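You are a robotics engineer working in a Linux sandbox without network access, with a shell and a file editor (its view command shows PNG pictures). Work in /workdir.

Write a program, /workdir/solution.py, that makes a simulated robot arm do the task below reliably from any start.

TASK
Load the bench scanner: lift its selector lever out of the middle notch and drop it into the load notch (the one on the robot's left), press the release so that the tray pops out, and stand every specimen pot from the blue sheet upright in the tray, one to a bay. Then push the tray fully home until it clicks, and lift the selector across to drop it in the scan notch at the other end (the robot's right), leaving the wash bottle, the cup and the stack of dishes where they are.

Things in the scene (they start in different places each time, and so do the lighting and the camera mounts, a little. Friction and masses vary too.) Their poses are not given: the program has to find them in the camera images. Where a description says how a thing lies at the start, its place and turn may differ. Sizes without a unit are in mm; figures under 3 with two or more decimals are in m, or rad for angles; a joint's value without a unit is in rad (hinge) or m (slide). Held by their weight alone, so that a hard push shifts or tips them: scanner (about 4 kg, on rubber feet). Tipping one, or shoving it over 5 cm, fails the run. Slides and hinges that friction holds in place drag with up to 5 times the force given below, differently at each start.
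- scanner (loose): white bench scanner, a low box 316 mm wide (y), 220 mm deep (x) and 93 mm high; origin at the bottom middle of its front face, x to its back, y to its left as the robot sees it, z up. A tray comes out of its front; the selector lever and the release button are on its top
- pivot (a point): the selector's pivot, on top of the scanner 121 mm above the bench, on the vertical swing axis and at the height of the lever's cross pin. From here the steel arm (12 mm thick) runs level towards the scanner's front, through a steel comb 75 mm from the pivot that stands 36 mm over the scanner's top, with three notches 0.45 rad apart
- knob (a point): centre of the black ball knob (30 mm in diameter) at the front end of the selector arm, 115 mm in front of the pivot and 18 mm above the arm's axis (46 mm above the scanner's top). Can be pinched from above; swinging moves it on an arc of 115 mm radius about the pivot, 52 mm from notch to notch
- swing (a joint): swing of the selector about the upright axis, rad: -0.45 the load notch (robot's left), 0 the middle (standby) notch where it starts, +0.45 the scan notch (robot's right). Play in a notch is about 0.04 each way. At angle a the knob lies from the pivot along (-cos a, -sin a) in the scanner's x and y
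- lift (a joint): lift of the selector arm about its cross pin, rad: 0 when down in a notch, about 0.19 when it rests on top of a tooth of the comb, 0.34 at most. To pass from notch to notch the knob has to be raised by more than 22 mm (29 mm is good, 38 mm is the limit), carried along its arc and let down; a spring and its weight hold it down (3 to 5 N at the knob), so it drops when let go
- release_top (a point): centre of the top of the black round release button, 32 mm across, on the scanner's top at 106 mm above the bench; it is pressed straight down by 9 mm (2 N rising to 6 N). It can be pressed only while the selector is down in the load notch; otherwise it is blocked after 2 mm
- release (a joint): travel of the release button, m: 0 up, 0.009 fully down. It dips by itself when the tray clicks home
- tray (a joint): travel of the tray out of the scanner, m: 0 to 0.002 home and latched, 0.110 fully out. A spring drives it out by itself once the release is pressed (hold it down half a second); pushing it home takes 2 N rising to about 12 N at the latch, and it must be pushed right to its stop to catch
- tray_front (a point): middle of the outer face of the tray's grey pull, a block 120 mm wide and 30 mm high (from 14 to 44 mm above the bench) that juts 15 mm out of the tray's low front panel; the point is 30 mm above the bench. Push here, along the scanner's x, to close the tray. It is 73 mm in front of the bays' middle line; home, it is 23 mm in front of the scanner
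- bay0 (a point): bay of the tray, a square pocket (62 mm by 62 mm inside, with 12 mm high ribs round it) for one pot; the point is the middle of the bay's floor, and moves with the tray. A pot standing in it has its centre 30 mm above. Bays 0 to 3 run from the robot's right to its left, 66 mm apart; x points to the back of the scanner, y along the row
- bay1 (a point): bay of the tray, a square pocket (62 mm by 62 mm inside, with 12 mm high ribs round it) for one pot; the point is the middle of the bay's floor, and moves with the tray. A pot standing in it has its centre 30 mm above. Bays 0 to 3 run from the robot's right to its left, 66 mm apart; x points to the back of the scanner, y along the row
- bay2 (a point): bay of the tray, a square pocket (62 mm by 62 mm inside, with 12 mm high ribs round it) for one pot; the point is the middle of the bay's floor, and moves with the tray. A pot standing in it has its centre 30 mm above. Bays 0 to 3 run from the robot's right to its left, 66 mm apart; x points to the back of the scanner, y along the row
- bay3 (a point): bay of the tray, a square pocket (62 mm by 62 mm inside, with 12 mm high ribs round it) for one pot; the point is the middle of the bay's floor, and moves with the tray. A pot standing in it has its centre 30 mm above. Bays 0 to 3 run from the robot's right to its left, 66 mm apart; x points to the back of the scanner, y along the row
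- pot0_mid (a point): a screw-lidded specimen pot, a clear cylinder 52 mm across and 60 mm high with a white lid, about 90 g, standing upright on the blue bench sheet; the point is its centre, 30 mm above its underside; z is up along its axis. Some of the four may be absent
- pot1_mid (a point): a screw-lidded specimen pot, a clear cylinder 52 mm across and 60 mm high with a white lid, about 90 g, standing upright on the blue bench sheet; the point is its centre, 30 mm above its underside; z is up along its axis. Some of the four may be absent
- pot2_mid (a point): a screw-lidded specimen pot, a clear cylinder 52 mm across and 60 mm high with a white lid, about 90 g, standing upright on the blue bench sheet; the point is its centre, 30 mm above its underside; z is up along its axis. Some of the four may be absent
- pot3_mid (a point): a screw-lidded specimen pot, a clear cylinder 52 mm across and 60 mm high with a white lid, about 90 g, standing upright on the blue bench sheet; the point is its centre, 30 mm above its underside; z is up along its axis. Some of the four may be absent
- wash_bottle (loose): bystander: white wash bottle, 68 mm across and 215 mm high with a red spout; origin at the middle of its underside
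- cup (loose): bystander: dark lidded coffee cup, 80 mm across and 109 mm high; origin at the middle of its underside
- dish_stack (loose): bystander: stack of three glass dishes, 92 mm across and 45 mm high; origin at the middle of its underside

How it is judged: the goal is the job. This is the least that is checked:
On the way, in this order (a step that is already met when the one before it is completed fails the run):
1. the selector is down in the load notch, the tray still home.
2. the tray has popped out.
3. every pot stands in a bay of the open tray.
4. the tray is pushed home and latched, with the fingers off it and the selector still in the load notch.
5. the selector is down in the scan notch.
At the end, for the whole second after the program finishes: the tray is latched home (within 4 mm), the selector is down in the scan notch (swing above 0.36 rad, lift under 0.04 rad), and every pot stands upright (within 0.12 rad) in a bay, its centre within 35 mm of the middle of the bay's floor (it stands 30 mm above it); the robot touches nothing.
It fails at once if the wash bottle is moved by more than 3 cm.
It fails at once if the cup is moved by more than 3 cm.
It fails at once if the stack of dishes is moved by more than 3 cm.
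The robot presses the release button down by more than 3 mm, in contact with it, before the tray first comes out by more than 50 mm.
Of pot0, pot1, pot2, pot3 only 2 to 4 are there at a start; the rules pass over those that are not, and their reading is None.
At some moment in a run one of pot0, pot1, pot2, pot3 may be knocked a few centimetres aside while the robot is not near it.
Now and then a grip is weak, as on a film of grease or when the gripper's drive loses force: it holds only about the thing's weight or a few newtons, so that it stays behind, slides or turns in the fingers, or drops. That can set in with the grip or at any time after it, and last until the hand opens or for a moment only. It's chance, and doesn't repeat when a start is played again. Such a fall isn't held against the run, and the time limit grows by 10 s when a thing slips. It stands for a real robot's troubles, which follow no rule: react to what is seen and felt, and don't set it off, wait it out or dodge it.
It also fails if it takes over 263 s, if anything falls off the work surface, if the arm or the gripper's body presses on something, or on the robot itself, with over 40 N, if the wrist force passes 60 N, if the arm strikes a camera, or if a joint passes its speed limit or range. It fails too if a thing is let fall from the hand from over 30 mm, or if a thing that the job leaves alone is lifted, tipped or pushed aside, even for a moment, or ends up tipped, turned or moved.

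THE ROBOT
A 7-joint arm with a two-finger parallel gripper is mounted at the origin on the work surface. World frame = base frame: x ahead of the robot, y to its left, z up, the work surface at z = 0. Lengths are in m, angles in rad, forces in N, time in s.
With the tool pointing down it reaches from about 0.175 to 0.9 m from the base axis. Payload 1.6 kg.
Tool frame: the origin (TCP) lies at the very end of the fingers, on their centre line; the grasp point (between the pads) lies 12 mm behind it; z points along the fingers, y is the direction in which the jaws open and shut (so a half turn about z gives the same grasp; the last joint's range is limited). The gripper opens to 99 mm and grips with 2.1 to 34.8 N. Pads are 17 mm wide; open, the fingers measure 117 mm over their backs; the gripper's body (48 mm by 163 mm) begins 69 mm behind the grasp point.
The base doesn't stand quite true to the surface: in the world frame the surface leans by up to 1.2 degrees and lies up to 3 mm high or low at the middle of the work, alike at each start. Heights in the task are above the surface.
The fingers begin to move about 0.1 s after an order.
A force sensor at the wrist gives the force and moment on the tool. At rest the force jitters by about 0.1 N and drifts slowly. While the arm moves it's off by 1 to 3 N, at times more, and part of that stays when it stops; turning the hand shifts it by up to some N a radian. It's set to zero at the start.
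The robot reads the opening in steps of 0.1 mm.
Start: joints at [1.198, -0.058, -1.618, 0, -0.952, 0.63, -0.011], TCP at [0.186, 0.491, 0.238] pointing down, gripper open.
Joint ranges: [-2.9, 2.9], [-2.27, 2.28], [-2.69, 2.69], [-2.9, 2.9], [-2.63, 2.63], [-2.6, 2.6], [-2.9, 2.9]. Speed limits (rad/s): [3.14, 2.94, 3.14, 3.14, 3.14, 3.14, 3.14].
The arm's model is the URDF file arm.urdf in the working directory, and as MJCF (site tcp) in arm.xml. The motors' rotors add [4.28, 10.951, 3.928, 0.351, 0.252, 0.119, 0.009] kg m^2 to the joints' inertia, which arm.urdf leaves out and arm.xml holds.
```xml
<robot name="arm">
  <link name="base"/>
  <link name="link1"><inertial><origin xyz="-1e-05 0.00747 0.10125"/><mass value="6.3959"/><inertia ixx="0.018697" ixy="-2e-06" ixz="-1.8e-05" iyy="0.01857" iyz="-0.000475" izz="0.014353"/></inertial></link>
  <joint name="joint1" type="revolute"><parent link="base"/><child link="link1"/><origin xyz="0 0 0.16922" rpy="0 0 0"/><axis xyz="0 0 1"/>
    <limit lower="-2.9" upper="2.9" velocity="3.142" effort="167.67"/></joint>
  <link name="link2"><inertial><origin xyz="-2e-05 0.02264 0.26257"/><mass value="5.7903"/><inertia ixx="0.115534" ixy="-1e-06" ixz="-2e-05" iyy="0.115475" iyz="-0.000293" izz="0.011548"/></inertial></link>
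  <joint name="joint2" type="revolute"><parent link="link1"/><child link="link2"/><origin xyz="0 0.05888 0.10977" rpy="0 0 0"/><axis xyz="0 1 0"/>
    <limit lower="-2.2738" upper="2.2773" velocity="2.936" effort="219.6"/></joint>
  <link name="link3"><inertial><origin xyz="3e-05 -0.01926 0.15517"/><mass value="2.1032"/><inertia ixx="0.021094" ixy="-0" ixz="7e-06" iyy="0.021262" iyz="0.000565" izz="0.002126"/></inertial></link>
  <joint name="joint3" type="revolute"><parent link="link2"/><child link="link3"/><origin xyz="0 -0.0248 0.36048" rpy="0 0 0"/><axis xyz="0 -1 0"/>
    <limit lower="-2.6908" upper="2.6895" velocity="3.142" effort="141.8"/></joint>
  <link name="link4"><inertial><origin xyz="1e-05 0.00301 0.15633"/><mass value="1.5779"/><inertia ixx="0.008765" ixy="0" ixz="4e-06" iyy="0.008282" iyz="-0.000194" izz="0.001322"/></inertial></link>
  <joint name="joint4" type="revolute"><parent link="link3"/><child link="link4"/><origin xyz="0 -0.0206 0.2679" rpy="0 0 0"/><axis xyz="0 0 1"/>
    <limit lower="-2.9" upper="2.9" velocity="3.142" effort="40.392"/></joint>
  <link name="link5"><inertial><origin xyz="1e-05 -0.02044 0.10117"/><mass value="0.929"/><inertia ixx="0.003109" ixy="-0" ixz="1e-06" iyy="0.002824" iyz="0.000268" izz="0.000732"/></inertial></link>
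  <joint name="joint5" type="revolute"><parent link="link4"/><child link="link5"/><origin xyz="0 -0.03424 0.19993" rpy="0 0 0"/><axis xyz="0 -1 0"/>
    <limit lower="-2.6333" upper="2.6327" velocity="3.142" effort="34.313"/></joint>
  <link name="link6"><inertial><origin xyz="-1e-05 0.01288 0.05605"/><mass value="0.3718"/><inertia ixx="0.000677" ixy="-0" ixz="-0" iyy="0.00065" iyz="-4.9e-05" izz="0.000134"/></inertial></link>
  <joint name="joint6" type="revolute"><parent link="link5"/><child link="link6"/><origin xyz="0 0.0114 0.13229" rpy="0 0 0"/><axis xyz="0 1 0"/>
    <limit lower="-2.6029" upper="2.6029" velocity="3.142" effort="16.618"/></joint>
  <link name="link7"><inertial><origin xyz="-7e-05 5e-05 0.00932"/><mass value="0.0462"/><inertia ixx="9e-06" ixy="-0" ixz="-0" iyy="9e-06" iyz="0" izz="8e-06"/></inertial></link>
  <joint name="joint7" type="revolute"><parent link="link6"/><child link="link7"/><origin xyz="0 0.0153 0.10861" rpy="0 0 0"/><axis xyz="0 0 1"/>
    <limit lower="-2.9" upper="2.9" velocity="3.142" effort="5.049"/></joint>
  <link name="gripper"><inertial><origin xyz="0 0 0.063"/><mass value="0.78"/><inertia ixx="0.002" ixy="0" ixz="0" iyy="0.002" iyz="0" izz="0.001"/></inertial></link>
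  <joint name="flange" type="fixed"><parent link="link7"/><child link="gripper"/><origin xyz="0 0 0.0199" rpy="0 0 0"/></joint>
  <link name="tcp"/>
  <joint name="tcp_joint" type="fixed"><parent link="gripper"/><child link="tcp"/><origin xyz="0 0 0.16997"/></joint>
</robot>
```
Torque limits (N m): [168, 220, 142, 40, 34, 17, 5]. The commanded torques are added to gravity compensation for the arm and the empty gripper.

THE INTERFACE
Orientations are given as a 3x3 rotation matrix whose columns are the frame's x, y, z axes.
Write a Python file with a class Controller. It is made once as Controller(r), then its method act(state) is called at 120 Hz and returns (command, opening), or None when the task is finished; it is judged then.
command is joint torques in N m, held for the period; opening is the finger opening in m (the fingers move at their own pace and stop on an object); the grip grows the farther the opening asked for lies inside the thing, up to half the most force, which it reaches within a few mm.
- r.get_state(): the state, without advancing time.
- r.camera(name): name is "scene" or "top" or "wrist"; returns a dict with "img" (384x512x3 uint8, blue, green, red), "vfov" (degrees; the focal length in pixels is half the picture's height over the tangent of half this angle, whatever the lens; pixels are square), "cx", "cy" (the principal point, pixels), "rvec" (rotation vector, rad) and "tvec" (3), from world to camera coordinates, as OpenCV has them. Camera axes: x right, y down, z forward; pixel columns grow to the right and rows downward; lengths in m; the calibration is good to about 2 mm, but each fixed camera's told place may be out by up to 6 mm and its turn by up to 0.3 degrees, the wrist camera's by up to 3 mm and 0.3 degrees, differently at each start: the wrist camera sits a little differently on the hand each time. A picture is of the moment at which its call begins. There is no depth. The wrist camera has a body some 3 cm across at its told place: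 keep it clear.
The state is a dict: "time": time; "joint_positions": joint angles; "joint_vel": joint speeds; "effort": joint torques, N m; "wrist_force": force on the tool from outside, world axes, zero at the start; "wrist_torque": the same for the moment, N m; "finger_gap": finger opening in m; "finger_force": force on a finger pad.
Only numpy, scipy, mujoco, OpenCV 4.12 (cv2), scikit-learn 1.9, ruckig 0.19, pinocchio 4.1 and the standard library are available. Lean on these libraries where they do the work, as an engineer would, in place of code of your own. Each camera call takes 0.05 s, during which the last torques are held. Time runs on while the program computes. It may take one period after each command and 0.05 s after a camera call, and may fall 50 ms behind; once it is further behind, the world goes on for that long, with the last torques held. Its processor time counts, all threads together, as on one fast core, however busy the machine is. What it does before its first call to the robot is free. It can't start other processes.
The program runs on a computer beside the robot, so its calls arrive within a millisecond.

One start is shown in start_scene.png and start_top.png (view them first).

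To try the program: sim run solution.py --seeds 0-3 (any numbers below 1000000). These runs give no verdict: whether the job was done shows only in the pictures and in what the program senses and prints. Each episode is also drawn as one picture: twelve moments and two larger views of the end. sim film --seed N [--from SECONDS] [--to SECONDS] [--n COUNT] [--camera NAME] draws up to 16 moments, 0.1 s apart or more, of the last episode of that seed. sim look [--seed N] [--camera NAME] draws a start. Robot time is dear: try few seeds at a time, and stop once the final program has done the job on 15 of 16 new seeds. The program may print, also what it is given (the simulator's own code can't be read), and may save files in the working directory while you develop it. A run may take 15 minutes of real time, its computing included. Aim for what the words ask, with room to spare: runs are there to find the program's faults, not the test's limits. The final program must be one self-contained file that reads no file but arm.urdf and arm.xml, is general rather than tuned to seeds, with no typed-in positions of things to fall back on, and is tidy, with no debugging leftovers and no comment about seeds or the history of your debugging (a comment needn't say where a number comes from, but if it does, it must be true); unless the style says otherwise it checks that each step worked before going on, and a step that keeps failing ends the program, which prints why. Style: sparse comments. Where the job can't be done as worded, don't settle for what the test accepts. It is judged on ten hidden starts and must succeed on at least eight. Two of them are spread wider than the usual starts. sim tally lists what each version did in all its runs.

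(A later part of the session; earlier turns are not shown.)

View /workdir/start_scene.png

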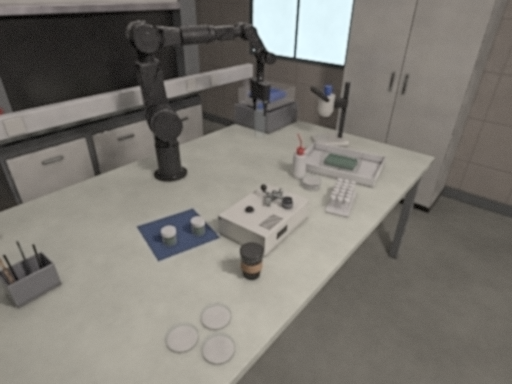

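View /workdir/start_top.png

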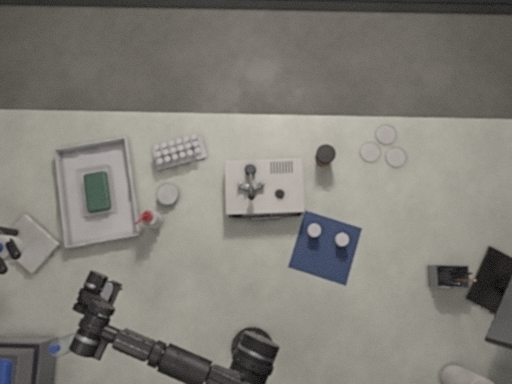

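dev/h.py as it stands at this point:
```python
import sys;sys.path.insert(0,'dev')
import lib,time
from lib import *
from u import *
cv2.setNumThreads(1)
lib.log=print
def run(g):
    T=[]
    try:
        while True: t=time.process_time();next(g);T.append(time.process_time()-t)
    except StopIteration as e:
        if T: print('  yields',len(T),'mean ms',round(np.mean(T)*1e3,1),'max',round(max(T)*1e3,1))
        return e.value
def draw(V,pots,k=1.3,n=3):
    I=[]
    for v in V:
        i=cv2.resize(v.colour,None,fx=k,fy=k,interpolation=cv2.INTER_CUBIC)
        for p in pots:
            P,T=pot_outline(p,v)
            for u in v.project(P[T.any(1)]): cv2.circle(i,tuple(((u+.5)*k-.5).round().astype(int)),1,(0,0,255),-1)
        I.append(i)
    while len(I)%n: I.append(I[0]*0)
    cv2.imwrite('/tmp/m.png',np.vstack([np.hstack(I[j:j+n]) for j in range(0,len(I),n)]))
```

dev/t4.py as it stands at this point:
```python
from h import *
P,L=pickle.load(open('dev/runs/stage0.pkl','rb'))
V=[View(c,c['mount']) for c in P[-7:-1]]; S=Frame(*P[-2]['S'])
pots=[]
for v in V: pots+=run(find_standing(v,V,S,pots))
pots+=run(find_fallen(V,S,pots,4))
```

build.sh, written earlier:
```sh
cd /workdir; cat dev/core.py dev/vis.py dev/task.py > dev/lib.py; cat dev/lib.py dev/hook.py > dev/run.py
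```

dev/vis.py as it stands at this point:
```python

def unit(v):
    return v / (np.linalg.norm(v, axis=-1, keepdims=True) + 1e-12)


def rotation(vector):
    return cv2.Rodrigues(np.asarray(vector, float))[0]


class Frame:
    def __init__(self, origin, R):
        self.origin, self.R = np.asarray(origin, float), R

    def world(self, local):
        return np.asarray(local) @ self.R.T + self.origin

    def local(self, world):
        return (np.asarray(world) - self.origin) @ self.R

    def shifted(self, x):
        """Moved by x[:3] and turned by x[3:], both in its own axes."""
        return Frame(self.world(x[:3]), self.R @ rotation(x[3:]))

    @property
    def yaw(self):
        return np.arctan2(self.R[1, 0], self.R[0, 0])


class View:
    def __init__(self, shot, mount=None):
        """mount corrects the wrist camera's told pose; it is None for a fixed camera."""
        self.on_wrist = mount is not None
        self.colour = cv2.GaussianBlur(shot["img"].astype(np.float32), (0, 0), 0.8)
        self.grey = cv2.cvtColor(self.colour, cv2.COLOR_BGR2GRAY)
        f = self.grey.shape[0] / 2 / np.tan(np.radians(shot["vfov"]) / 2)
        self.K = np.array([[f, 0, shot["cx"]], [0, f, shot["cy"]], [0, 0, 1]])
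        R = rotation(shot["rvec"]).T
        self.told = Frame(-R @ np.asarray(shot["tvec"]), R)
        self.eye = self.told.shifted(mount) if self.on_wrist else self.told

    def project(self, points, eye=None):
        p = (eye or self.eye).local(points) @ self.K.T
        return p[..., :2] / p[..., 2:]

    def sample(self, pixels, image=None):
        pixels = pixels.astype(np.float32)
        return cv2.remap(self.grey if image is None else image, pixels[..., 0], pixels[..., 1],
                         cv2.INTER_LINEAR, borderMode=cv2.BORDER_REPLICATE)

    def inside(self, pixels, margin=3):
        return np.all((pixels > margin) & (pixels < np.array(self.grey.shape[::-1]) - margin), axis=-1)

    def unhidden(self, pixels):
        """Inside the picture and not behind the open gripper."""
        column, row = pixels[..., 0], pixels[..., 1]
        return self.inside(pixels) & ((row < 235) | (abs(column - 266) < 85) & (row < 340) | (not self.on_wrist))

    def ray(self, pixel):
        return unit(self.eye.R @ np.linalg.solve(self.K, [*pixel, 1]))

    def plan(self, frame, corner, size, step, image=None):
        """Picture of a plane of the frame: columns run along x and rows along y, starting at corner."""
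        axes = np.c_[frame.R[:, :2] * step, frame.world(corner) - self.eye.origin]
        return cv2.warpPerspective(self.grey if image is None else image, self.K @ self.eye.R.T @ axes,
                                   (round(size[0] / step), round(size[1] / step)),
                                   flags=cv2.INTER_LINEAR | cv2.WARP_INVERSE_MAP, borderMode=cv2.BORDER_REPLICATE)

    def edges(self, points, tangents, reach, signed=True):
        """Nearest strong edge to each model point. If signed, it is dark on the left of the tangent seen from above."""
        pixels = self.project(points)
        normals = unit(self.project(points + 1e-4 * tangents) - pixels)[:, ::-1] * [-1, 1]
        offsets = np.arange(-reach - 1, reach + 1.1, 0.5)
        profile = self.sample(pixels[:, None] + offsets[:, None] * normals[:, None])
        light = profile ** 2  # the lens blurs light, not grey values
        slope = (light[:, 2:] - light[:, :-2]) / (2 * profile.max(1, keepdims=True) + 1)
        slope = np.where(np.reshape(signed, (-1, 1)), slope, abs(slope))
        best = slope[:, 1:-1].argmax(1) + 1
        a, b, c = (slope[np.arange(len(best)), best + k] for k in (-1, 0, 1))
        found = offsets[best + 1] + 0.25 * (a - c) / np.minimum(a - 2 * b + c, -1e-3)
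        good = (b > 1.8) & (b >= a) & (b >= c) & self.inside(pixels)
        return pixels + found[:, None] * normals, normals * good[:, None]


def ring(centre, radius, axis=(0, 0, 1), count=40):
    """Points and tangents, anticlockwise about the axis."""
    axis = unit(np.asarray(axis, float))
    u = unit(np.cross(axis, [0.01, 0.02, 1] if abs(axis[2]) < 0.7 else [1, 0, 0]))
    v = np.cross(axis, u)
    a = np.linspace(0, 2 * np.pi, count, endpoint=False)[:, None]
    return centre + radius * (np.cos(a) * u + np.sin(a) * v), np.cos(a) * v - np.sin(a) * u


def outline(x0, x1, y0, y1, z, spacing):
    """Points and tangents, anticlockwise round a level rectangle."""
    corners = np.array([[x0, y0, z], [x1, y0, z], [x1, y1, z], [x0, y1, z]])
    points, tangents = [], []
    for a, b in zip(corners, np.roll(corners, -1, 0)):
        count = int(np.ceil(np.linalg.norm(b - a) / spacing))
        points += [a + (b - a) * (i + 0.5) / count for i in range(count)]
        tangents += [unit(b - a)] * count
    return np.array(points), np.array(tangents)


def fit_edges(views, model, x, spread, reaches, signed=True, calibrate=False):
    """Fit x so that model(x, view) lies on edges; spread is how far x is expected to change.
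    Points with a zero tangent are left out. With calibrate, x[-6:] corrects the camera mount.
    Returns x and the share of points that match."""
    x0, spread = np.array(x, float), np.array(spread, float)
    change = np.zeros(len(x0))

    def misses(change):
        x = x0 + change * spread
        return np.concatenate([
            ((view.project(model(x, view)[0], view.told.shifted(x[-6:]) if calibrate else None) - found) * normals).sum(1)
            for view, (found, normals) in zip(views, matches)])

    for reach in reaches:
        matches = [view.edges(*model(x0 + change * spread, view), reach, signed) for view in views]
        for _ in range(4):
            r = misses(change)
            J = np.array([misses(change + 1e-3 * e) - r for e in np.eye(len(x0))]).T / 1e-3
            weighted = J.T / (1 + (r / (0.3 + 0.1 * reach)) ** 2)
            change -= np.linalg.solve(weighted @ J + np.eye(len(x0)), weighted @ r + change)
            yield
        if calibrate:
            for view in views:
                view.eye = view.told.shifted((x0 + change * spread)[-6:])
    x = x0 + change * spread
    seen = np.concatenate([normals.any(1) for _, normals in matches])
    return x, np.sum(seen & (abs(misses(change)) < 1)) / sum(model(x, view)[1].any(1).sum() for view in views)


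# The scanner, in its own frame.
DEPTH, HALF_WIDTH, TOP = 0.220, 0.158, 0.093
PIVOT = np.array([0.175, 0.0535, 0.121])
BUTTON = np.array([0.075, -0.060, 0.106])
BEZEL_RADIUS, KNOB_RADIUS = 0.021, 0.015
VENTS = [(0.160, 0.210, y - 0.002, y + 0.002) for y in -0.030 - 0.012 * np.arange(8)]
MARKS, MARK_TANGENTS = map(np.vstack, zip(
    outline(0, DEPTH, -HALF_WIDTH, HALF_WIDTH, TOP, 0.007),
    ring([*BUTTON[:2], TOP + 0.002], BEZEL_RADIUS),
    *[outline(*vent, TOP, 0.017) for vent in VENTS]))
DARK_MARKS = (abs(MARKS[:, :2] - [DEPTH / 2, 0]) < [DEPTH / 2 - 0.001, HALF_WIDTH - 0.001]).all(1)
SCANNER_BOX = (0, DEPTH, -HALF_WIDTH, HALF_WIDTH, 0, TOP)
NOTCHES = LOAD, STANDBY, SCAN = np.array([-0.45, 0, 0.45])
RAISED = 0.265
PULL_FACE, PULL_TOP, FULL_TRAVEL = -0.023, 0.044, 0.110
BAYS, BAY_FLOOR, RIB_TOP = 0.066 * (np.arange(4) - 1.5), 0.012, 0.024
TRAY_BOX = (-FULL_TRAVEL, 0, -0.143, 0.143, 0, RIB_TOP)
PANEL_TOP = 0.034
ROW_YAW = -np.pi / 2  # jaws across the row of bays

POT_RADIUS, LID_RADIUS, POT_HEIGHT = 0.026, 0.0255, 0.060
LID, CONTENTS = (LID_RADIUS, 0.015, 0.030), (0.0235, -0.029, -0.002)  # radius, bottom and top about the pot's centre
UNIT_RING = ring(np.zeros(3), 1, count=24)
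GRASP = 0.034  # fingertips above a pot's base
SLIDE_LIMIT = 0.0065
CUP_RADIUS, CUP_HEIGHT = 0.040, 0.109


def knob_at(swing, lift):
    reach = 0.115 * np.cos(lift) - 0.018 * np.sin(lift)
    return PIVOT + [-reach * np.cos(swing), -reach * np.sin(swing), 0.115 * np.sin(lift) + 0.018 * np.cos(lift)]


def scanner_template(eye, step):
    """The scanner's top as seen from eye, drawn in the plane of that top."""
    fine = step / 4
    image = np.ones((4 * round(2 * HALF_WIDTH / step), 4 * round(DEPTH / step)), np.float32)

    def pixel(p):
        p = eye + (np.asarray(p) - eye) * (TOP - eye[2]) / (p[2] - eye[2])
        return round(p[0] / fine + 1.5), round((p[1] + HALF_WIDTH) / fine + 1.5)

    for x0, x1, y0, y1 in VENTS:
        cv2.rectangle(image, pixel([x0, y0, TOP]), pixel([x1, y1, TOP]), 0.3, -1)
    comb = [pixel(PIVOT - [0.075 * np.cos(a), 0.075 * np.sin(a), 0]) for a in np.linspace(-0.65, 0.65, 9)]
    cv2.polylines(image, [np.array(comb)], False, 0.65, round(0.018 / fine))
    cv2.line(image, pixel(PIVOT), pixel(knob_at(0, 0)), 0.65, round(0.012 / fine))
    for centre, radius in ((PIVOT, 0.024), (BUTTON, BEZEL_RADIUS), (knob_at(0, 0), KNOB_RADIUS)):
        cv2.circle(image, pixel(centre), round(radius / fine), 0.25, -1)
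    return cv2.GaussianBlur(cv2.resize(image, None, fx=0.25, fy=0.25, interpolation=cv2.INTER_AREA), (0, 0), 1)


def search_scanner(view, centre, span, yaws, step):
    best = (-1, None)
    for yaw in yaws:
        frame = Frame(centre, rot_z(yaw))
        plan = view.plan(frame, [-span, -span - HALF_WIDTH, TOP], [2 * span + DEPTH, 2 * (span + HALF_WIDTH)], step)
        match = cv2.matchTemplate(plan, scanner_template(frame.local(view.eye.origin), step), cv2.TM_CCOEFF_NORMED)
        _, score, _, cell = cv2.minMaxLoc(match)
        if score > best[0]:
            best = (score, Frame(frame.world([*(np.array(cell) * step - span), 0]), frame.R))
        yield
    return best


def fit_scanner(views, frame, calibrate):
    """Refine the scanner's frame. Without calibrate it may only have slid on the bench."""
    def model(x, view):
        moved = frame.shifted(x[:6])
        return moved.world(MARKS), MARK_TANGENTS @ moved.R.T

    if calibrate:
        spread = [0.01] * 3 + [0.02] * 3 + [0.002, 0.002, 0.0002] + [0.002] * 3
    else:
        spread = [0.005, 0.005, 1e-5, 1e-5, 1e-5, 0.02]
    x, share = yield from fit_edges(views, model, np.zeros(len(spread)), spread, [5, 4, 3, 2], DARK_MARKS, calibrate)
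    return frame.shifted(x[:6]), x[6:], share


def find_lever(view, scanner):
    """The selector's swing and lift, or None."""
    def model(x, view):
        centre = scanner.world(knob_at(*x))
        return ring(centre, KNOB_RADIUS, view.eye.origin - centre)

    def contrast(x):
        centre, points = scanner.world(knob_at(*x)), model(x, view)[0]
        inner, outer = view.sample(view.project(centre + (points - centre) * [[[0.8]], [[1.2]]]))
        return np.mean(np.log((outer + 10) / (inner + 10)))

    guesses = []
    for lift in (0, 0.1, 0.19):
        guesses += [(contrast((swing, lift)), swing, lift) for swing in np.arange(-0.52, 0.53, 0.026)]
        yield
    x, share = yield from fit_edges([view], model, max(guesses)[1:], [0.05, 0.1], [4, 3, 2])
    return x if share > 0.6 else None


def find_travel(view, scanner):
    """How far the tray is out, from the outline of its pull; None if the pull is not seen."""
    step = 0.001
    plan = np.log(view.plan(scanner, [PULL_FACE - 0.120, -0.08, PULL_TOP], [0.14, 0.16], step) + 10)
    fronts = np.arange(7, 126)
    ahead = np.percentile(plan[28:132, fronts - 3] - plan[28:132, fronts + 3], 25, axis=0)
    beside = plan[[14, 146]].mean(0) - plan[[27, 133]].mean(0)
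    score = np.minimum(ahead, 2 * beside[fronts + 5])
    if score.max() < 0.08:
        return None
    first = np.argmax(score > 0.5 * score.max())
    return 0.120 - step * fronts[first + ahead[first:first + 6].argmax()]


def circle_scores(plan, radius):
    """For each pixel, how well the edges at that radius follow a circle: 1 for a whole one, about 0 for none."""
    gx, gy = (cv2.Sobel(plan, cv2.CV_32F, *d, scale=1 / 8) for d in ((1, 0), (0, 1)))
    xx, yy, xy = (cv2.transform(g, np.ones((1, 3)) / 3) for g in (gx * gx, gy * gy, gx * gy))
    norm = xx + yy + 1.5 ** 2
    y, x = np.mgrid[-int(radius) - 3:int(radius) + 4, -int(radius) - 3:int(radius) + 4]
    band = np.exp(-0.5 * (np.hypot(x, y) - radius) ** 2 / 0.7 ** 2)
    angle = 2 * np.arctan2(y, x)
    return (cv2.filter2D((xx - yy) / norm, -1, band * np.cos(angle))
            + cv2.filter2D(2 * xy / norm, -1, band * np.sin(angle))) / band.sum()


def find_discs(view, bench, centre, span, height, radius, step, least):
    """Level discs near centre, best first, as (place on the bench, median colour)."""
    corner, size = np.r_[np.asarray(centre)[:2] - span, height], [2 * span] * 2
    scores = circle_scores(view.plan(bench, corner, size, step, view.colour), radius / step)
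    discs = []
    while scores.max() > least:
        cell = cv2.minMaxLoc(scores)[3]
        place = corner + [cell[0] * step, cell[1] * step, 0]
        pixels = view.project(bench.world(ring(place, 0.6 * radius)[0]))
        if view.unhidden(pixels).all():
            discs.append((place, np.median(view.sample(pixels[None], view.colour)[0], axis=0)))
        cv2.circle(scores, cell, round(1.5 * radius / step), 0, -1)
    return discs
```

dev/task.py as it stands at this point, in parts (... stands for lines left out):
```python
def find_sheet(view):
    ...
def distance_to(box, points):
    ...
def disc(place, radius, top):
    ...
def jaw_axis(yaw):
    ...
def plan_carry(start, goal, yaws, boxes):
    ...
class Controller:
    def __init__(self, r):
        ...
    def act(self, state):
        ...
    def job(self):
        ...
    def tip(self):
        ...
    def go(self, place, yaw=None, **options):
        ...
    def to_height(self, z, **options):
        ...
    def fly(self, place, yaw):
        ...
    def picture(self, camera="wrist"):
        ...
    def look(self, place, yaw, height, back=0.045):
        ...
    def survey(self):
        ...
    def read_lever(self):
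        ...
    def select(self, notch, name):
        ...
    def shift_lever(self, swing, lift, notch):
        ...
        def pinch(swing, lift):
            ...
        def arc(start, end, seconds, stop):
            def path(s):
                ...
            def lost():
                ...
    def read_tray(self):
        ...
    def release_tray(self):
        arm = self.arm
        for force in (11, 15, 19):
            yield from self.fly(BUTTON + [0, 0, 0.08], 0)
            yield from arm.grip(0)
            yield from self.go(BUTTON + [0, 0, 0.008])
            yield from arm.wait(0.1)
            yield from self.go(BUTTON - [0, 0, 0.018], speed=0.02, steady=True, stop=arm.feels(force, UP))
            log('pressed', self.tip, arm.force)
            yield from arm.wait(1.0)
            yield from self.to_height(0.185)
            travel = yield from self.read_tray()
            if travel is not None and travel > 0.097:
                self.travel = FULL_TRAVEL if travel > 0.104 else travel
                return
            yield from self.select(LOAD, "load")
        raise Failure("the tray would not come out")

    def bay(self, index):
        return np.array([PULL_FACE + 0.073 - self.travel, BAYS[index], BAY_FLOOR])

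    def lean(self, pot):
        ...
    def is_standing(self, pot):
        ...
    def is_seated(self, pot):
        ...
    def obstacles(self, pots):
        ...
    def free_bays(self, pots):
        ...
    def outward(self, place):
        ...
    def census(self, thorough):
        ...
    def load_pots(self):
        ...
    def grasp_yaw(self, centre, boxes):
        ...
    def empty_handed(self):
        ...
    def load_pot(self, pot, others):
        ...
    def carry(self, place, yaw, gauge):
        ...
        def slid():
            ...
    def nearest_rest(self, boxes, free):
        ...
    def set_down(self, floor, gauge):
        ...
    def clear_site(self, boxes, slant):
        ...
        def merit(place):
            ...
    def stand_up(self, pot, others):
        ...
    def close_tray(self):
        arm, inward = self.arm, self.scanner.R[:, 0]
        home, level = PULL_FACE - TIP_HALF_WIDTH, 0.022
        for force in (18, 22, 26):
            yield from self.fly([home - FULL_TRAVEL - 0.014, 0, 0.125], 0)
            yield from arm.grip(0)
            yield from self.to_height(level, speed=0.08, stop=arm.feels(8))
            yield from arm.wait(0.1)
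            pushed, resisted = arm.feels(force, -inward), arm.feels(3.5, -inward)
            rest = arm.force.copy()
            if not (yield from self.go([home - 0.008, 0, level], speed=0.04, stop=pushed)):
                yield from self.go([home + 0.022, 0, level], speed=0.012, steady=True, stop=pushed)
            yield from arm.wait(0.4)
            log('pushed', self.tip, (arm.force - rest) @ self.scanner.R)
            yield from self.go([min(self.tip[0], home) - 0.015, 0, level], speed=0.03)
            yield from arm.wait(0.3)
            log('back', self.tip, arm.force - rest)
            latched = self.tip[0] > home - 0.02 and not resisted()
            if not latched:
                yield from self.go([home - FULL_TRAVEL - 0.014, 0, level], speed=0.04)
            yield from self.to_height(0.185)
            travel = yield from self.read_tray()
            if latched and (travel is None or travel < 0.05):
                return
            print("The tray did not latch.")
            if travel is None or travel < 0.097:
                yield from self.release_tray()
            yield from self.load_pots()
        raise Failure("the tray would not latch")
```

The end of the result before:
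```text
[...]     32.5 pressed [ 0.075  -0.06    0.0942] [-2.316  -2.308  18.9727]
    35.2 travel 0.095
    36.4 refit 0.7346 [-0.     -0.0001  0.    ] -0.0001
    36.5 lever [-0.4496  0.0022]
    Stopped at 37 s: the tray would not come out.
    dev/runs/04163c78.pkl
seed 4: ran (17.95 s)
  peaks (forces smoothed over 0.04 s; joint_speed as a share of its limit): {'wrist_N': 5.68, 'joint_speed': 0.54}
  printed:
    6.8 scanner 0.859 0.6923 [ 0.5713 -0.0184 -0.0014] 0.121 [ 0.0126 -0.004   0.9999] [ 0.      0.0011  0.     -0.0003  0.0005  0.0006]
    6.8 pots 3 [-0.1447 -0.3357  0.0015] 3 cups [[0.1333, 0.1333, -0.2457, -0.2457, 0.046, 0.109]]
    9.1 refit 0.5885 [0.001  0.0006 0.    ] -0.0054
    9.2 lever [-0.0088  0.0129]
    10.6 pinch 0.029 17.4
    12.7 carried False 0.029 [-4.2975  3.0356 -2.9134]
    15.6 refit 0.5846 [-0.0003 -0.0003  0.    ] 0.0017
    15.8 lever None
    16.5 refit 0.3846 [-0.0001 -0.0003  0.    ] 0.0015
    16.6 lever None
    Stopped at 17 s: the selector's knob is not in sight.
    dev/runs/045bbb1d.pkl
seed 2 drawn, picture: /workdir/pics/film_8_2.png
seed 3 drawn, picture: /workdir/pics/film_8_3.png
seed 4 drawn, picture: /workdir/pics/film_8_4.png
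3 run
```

```bash
cd /workdir && python - <<'E'
import sys;sys.path.insert(0,'dev')
from h import *
I=[]
P,L=pickle.load(open('dev/runs/045bbb1d.pkl','rb'))
for c in P[1:]: I.append(c['img'])
P,L=pickle.load(open('dev/runs/04163c78.pkl','rb'))
I+=[c['img'] for c in P if 20<c['t']<21.5]
P,L=pickle.load(open('dev/runs/0418028a.pkl','rb'))
I+=[c['img'] for c in P if 22<c['t']<23 or 78<c['t']<79]
I=[cv2.resize(i,None,fx=1.3,fy=1.3) for i in I]
cv2.imwrite('/tmp/m.png',np.vstack([np.hstack(I[j:j+3]) for j in (0,3,6)]))
E
```

View /tmp/m.png

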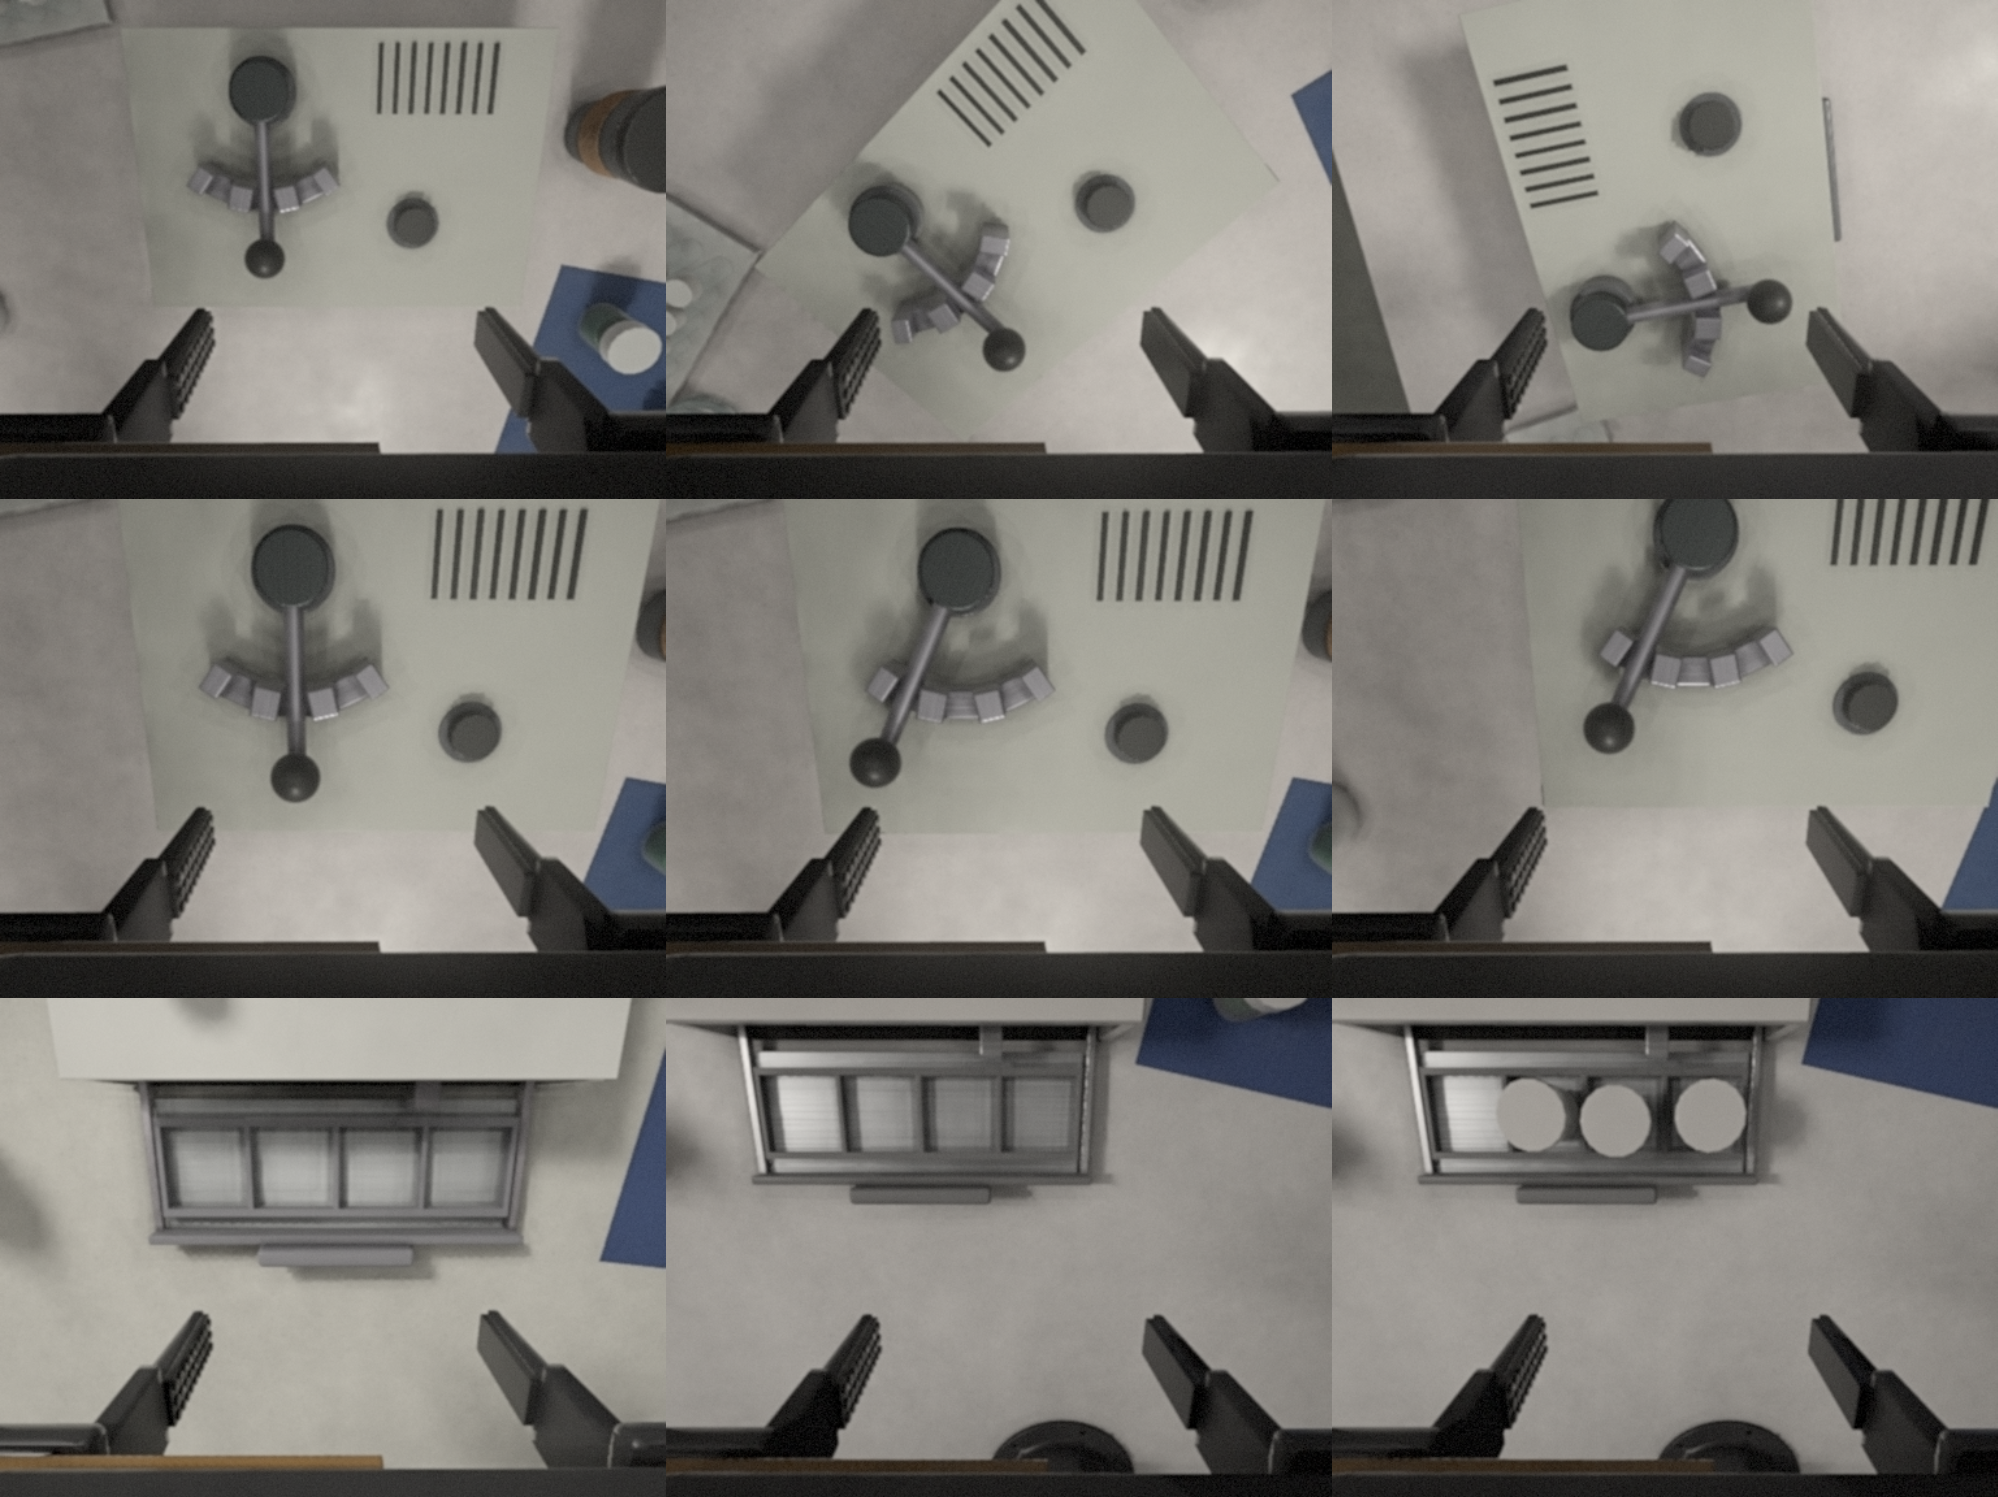

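```bash
cd /workdir && python - <<'E'
s=open('dev/vis.py').read()
a=s.index("    def edges(self"); b=s.index("def ring(")
s=s[:a]+'''    def edges(self, points, tangents, reach, signed=True):
        """The strongest edge that runs along each tangent, within reach pixels of its point; the normal is zero if none.
        A signed edge is dark on the left of the tangent, seen from above; the others may be of colour alone."""
        pixels = self.project(points)
        along = unit(self.project(points + 1e-4 * tangents) - pixels)
        normals = along[:, ::-1] * [-1, 1]
        offsets = np.arange(-reach - 1, reach + 1.1, 0.5)
        profile = self.sample(pixels[:, None] + offsets[:, None] * normals[:, None], self.colour)
        light = profile ** 2  # the lens blurs light, not grey values
        change = (light[:, 2:] - light[:, :-2]) / (2 * profile.max(1, keepdims=True) + 1) @ OPPONENT
        slope = np.where(np.reshape(signed, (-1, 1)), change[..., 0], np.linalg.norm(change, axis=-1))
        best = slope[:, 1:-1].argmax(1) + 1
        a, b, c = (slope[np.arange(len(best)), best + k] for k in (-1, 0, 1))
        found = pixels + normals * (offsets[best + 1] + 0.25 * (a - c) / np.minimum(a - 2 * b + c, -1e-3))[:, None]
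        around = self.sample(found[:, None] + np.stack([normals, -normals, along, -along], axis=1), self.colour)
        across, lengthwise = np.linalg.norm((around[:, ::2] - around[:, 1::2]) @ OPPONENT, axis=-1).T
        good = (b > 1.8) & (b >= a) & (b >= c) & (lengthwise < 0.4 * across + 1) & self.inside(pixels)
        return found, normals * good[:, None]


'''+s[b:]
s=s.replace("\ndef unit(v)","\nOPPONENT = np.array([[0.2, 0.5, 0.3], [0, -1, 1], [0.7, -0.35, -0.35]], np.float32).T  # BGR to grey and two hues\n\n\ndef unit(v)",1)
a=s.index("def find_travel"); b=s.index("def circle_scores")
s=s[:a]+'''def find_travel(view, scanner):
    """How far the tray is out; 0 if its ribs are not seen in front of the scanner."""
    profile = np.log(view.plan(scanner, [-0.07, -0.15, RIB_TOP], [0.035, 0.3], 0.001).mean(1) + 10)
    steps = abs(profile[3:] - profile[:-3])
    if np.median([steps[row - 7:row + 5].max() for row in (14, 84, 150, 216, 286)]) < 0.045:
        return 0
    lines = [(PULL_FACE, PULL_TOP, 0, 0.055), (-0.008, PANEL_TOP, 0.07, 0.135),
             (BAY_X - 0.031, RIB_TOP, 0, 0.125), (BAY_X + 0.031, RIB_TOP, 0, 0.125),
             (BAY_X - 0.035, RIB_TOP, 0, 0.125), (BAY_X + 0.035, RIB_TOP, 0, 0.125)]
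    points = np.array([[x, side * y, z] for x, z, y0, y1 in lines for side in (-1, 1) for y in np.linspace(y0, y1, 12)])
    travels = np.arange(0.06, FULL_TRAVEL + 0.003, 0.001)
    front, back = (view.sample(view.project(scanner.world(points - (travels[:, None, None] + d) * [1, 0, 0])))
                   for d in (0.0012, -0.0012))
    return travels[np.argmax((abs(front - back) / (abs(front - back) + 8)).mean(1))]


'''+s[b:]
s=s.replace("BAYS, BAY_FLOOR, RIB_TOP = 0.066 * (np.arange(4) - 1.5), 0.012, 0.024","BAY_X, BAYS = PULL_FACE + 0.073, 0.066 * (np.arange(4) - 1.5)\nBAY_FLOOR, RIB_TOP, PANEL_TOP = 0.012, 0.024, 0.032").replace("PANEL_TOP = 0.034\n","")
s=s.replace('''        centre = scanner.world(knob_at(*x))
        return ring(centre, KNOB_RADIUS, view.eye.origin - centre)

    def contrast(x):
        centre, points = scanner.world(knob_at(*x)), model(x, view)[0]
''','''        centre = scanner.world(knob_at(*x[:2]) + [x[2], 0, 0])
        return ring(centre, KNOB_RADIUS - 0.0004, view.eye.origin - centre)

    def contrast(x):
        points = model(x, view)[0]
        centre = points.mean(0)
''').replace("(contrast((swing, lift)), swing, lift)","(contrast((swing, lift, 0)), swing, lift, 0)").replace("max(guesses)[1:], [0.05, 0.1], [4, 3, 2])\n    return x if share > 0.6","max(guesses)[1:], [0.05, 0.1, 0.001], [5, 3, 2])\n    return x[:2] if share > 0.5")
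open('dev/vis.py','w').write(s)
s=open('dev/task.py').read()
s=s.replace("PULL_FACE + 0.073 - self.travel","BAY_X - self.travel").replace("travel is not None and travel > 0.097","travel > 0.097").replace("latched and (travel is None or travel < 0.05)","latched and travel == 0").replace("travel is None or travel < 0.097","travel < 0.097")
s=s.replace("(11, 15, 19)","(11, 14, 17)").replace("speed=0.02, steady=True, stop=arm.feels(force, UP)","speed=0.012, steady=True, stop=arm.feels(force, UP)")
open('dev/task.py','w').write(s)
E
sh dev/build.sh; cat > dev/t6.py <<'E'
from h import *
import glob
def run(g):
    try:
        while True: next(g)
    except StopIteration as e: return e.value
for f in sorted(glob.glob('dev/runs/0*.pkl')):
    P,L=pickle.load(open(f,'rb'))
    V=[View(c,np.zeros(6)) for c in P[1:4]]; S=Frame(*P[3]['S'])
    G,m,sh=run(fit_scanner(V,S,True)); print(f,G.origin,G.R[:,2],round(G.yaw,4),m,round(sh,2))
    for c in P[4:]:
        v=View(c,m); e=G.local(v.eye.origin)
        if e[0]>.12 and abs(e[1])<.1 and e[2]>.36:
            F,_,sh=run(fit_scanner([v],G,False)); print('   lever',run(find_lever(v,G)),G.local(F.origin),round(F.yaw-G.yaw,4),round(sh,2))
        if abs(e[0]+.013)<.004 and abs(e[1])<.02 and abs(e[2]-.36)<.005: print('   travel',find_travel(v,G))
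E
python dev/t6.py; python dev/t4.py
```

```text
dev/runs/0411a90f.pkl [0.5904 0.0166 0.0004] [ 0.0029 -0.001   1.    ] -0.0012 [-0.0006 -0.0007 -0.     -0.0002  0.0017  0.0007] 0.88
   lever [ 0.0067 -0.0043] [-0.     -0.0001  0.    ] -0.0004 0.89
   lever [-0.4479  0.004 ] [ 0.     -0.0001 -0.    ] 0.0 0.9
   travel 0.10400000000000004
dev/runs/04163c78.pkl [0.5238 0.053  0.0018] [ 0.0038 -0.0028  1.    ] -0.0107 [ 0.      0.001   0.     -0.0004  0.0012  0.0005] 0.88
   lever [-0.0336 -0.0087] [0.0003 0.     0.    ] -0.0008 0.73
   lever [-0.4503  0.0076] [ 0.0002 -0.      0.    ] -0.0005 0.72
   travel 0.10400000000000004
   lever [-0.4508  0.0047] [-0.     -0.0001  0.    ] 0.0002 0.74
   travel 0.10400000000000004
   lever [-0.4505  0.0053] [-0.     -0.0001  0.    ] -0.0001 0.72
   travel 0.10400000000000004
   lever [-0.4509  0.0035] [-0.     -0.0001  0.    ] -0.0 0.73
dev/runs/0418028a.pkl [ 0.4875  0.0281 -0.0009] [ 0.0032 -0.0007  1.    ] -0.2302 [-0.0007 -0.0015 -0.     -0.0005 -0.0008 -0.0003] 0.79
   lever [-0.012   0.0072] [ 0.0001 -0.0003  0.    ] 0.0004 0.61
   lever [-0.4532  0.0145] [ 0.0002 -0.0001  0.    ] -0.0008 0.62
   travel 0.10800000000000004
   travel 0
   lever [-0.4534  0.0127] [ 0.0002 -0.0001  0.    ] -0.0009 0.6
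   lever [0.4446 0.0023] [ 0.0002 -0.0002  0.    ] -0.0004 0.6
dev/runs/045bbb1d.pkl [ 0.5713 -0.0184 -0.0015] [ 0.0123 -0.0043  0.9999] 0.1209 [ 0.      0.0011  0.     -0.0002  0.0005  0.0006] 0.7
   lever [-0.0125  0.0016] [0.001  0.0006 0.    ] -0.0053 0.62
   lever [-0.4588  0.0055] [0.0006 0.0002 0.    ] -0.0029 0.57
   lever [-0.4609  0.005 ] [0.0008 0.0002 0.    ] -0.0033 0.4
dev/runs/04962c89.pkl [ 0.5905  0.0862 -0.0001] [ 0.0041 -0.0025  1.    ] 0.2262 [ 0.002  -0.0004 -0.     -0.      0.0006  0.    ] 0.81
   lever [-0.0251  0.0066] [ 0. -0. -0.] 0.0001 0.77
   lever [-0.4469  0.0151] [-0.      0.0001 -0.    ] -0.0004 0.78
   travel 0.09600000000000003
   travel 0
   lever [-0.446   0.0172] [-0.      0.0001 -0.    ] -0.0004 0.77
   lever [0.4488 0.0054] [-0.0001  0.0001 -0.    ] -0.0005 0.77
  standing [-0.0613  0.103   0.0421] [0.0282 0.0011 0.9996] 0.7142857142857143 3
  standing [-0.0789 -0.0658  0.0409] [-0.0392 -0.0328  0.9987] 0.19658119658119658 3
  standing [-0.0518 -0.0149  0.0432] [0.0758 0.0144 0.997 ] 0.15126050420168066 3
  standing [-0.0599  0.2849  0.0304] [-0.     -0.0494  0.9988] 0.25 1
  standing [-0.0521  0.0496  0.042 ] [-0.0247  0.0481  0.9985] 0.16363636363636364 3
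  yields 85 mean ms 3.2 max 16.1
  standing [-0.0674 -0.102   0.0428] [-0.0228 -0.0368  0.9991] 0.2743362831858407 3
  standing [-0.0602  0.0139  0.0412] [-0.0108  0.0189  0.9998] 0.23076923076923078 3
  yields 35 mean ms 3.6 max 13.0
  standing [-0.0558  0.0017  0.0419] [ 0.0383 -0.0184  0.9991] 0.25225225225225223 3
  standing [-0.0535 -0.053   0.0428] [ 0.0117 -0.0057  0.9999] 0.19047619047619047 3
  standing [-0.0792 -0.2927  0.0318] [0.064  0.1123 0.9916] 0.18791946308724833 3
  yields 51 mean ms 3.6 max 13.0
  standing [-0.056   0.001   0.0408] [ 0.0172 -0.0027  0.9998] 0.23423423423423423 3
  standing [-0.0582 -0.0994  0.0423] [-0.0288  0.0142  0.9995] 0.33636363636363636 3
  yields 35 mean ms 3.6 max 12.6
  standing [-0.0873 -0.0586  0.0418] [0.0639 0.0516 0.9966] 0.1792452830188679 3
  yields 18 mean ms 3.7 max 12.5
  fallen 0.10894656 [-0.0778 -0.3081  0.0262] [-0.093  -0.2955  0.0283] [-0.836   0.5477 -0.0327] 0.7846153846153846 2
  fallen 0.1054352 [-0.069  -0.1049  0.048 ] [-0.0761 -0.0876  0.0476] [-0.3167  0.9061  0.2805] 0.5327102803738317 3
  fallen 0.099542916 [-0.0522  0.0532  0.0481] [-0.0576  0.0358  0.0456] [-0.0132 -0.9813  0.1921] 0.5435897435897435 3
  fallen 0.021881983 [-0.1224  0.0384  0.0277] [-0.1349  0.0352  0.0334] [-0.9683 -0.0557  0.2437] 0.23 3
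  fallen 0.020462183 [-0.1216 -0.0192  0.0279] [-0.1345 -0.0215  0.0248] [-0.9997 -0.0024  0.0242] 0.2222222222222222 3
  yields 686 mean ms 3.6 max 8.5
```

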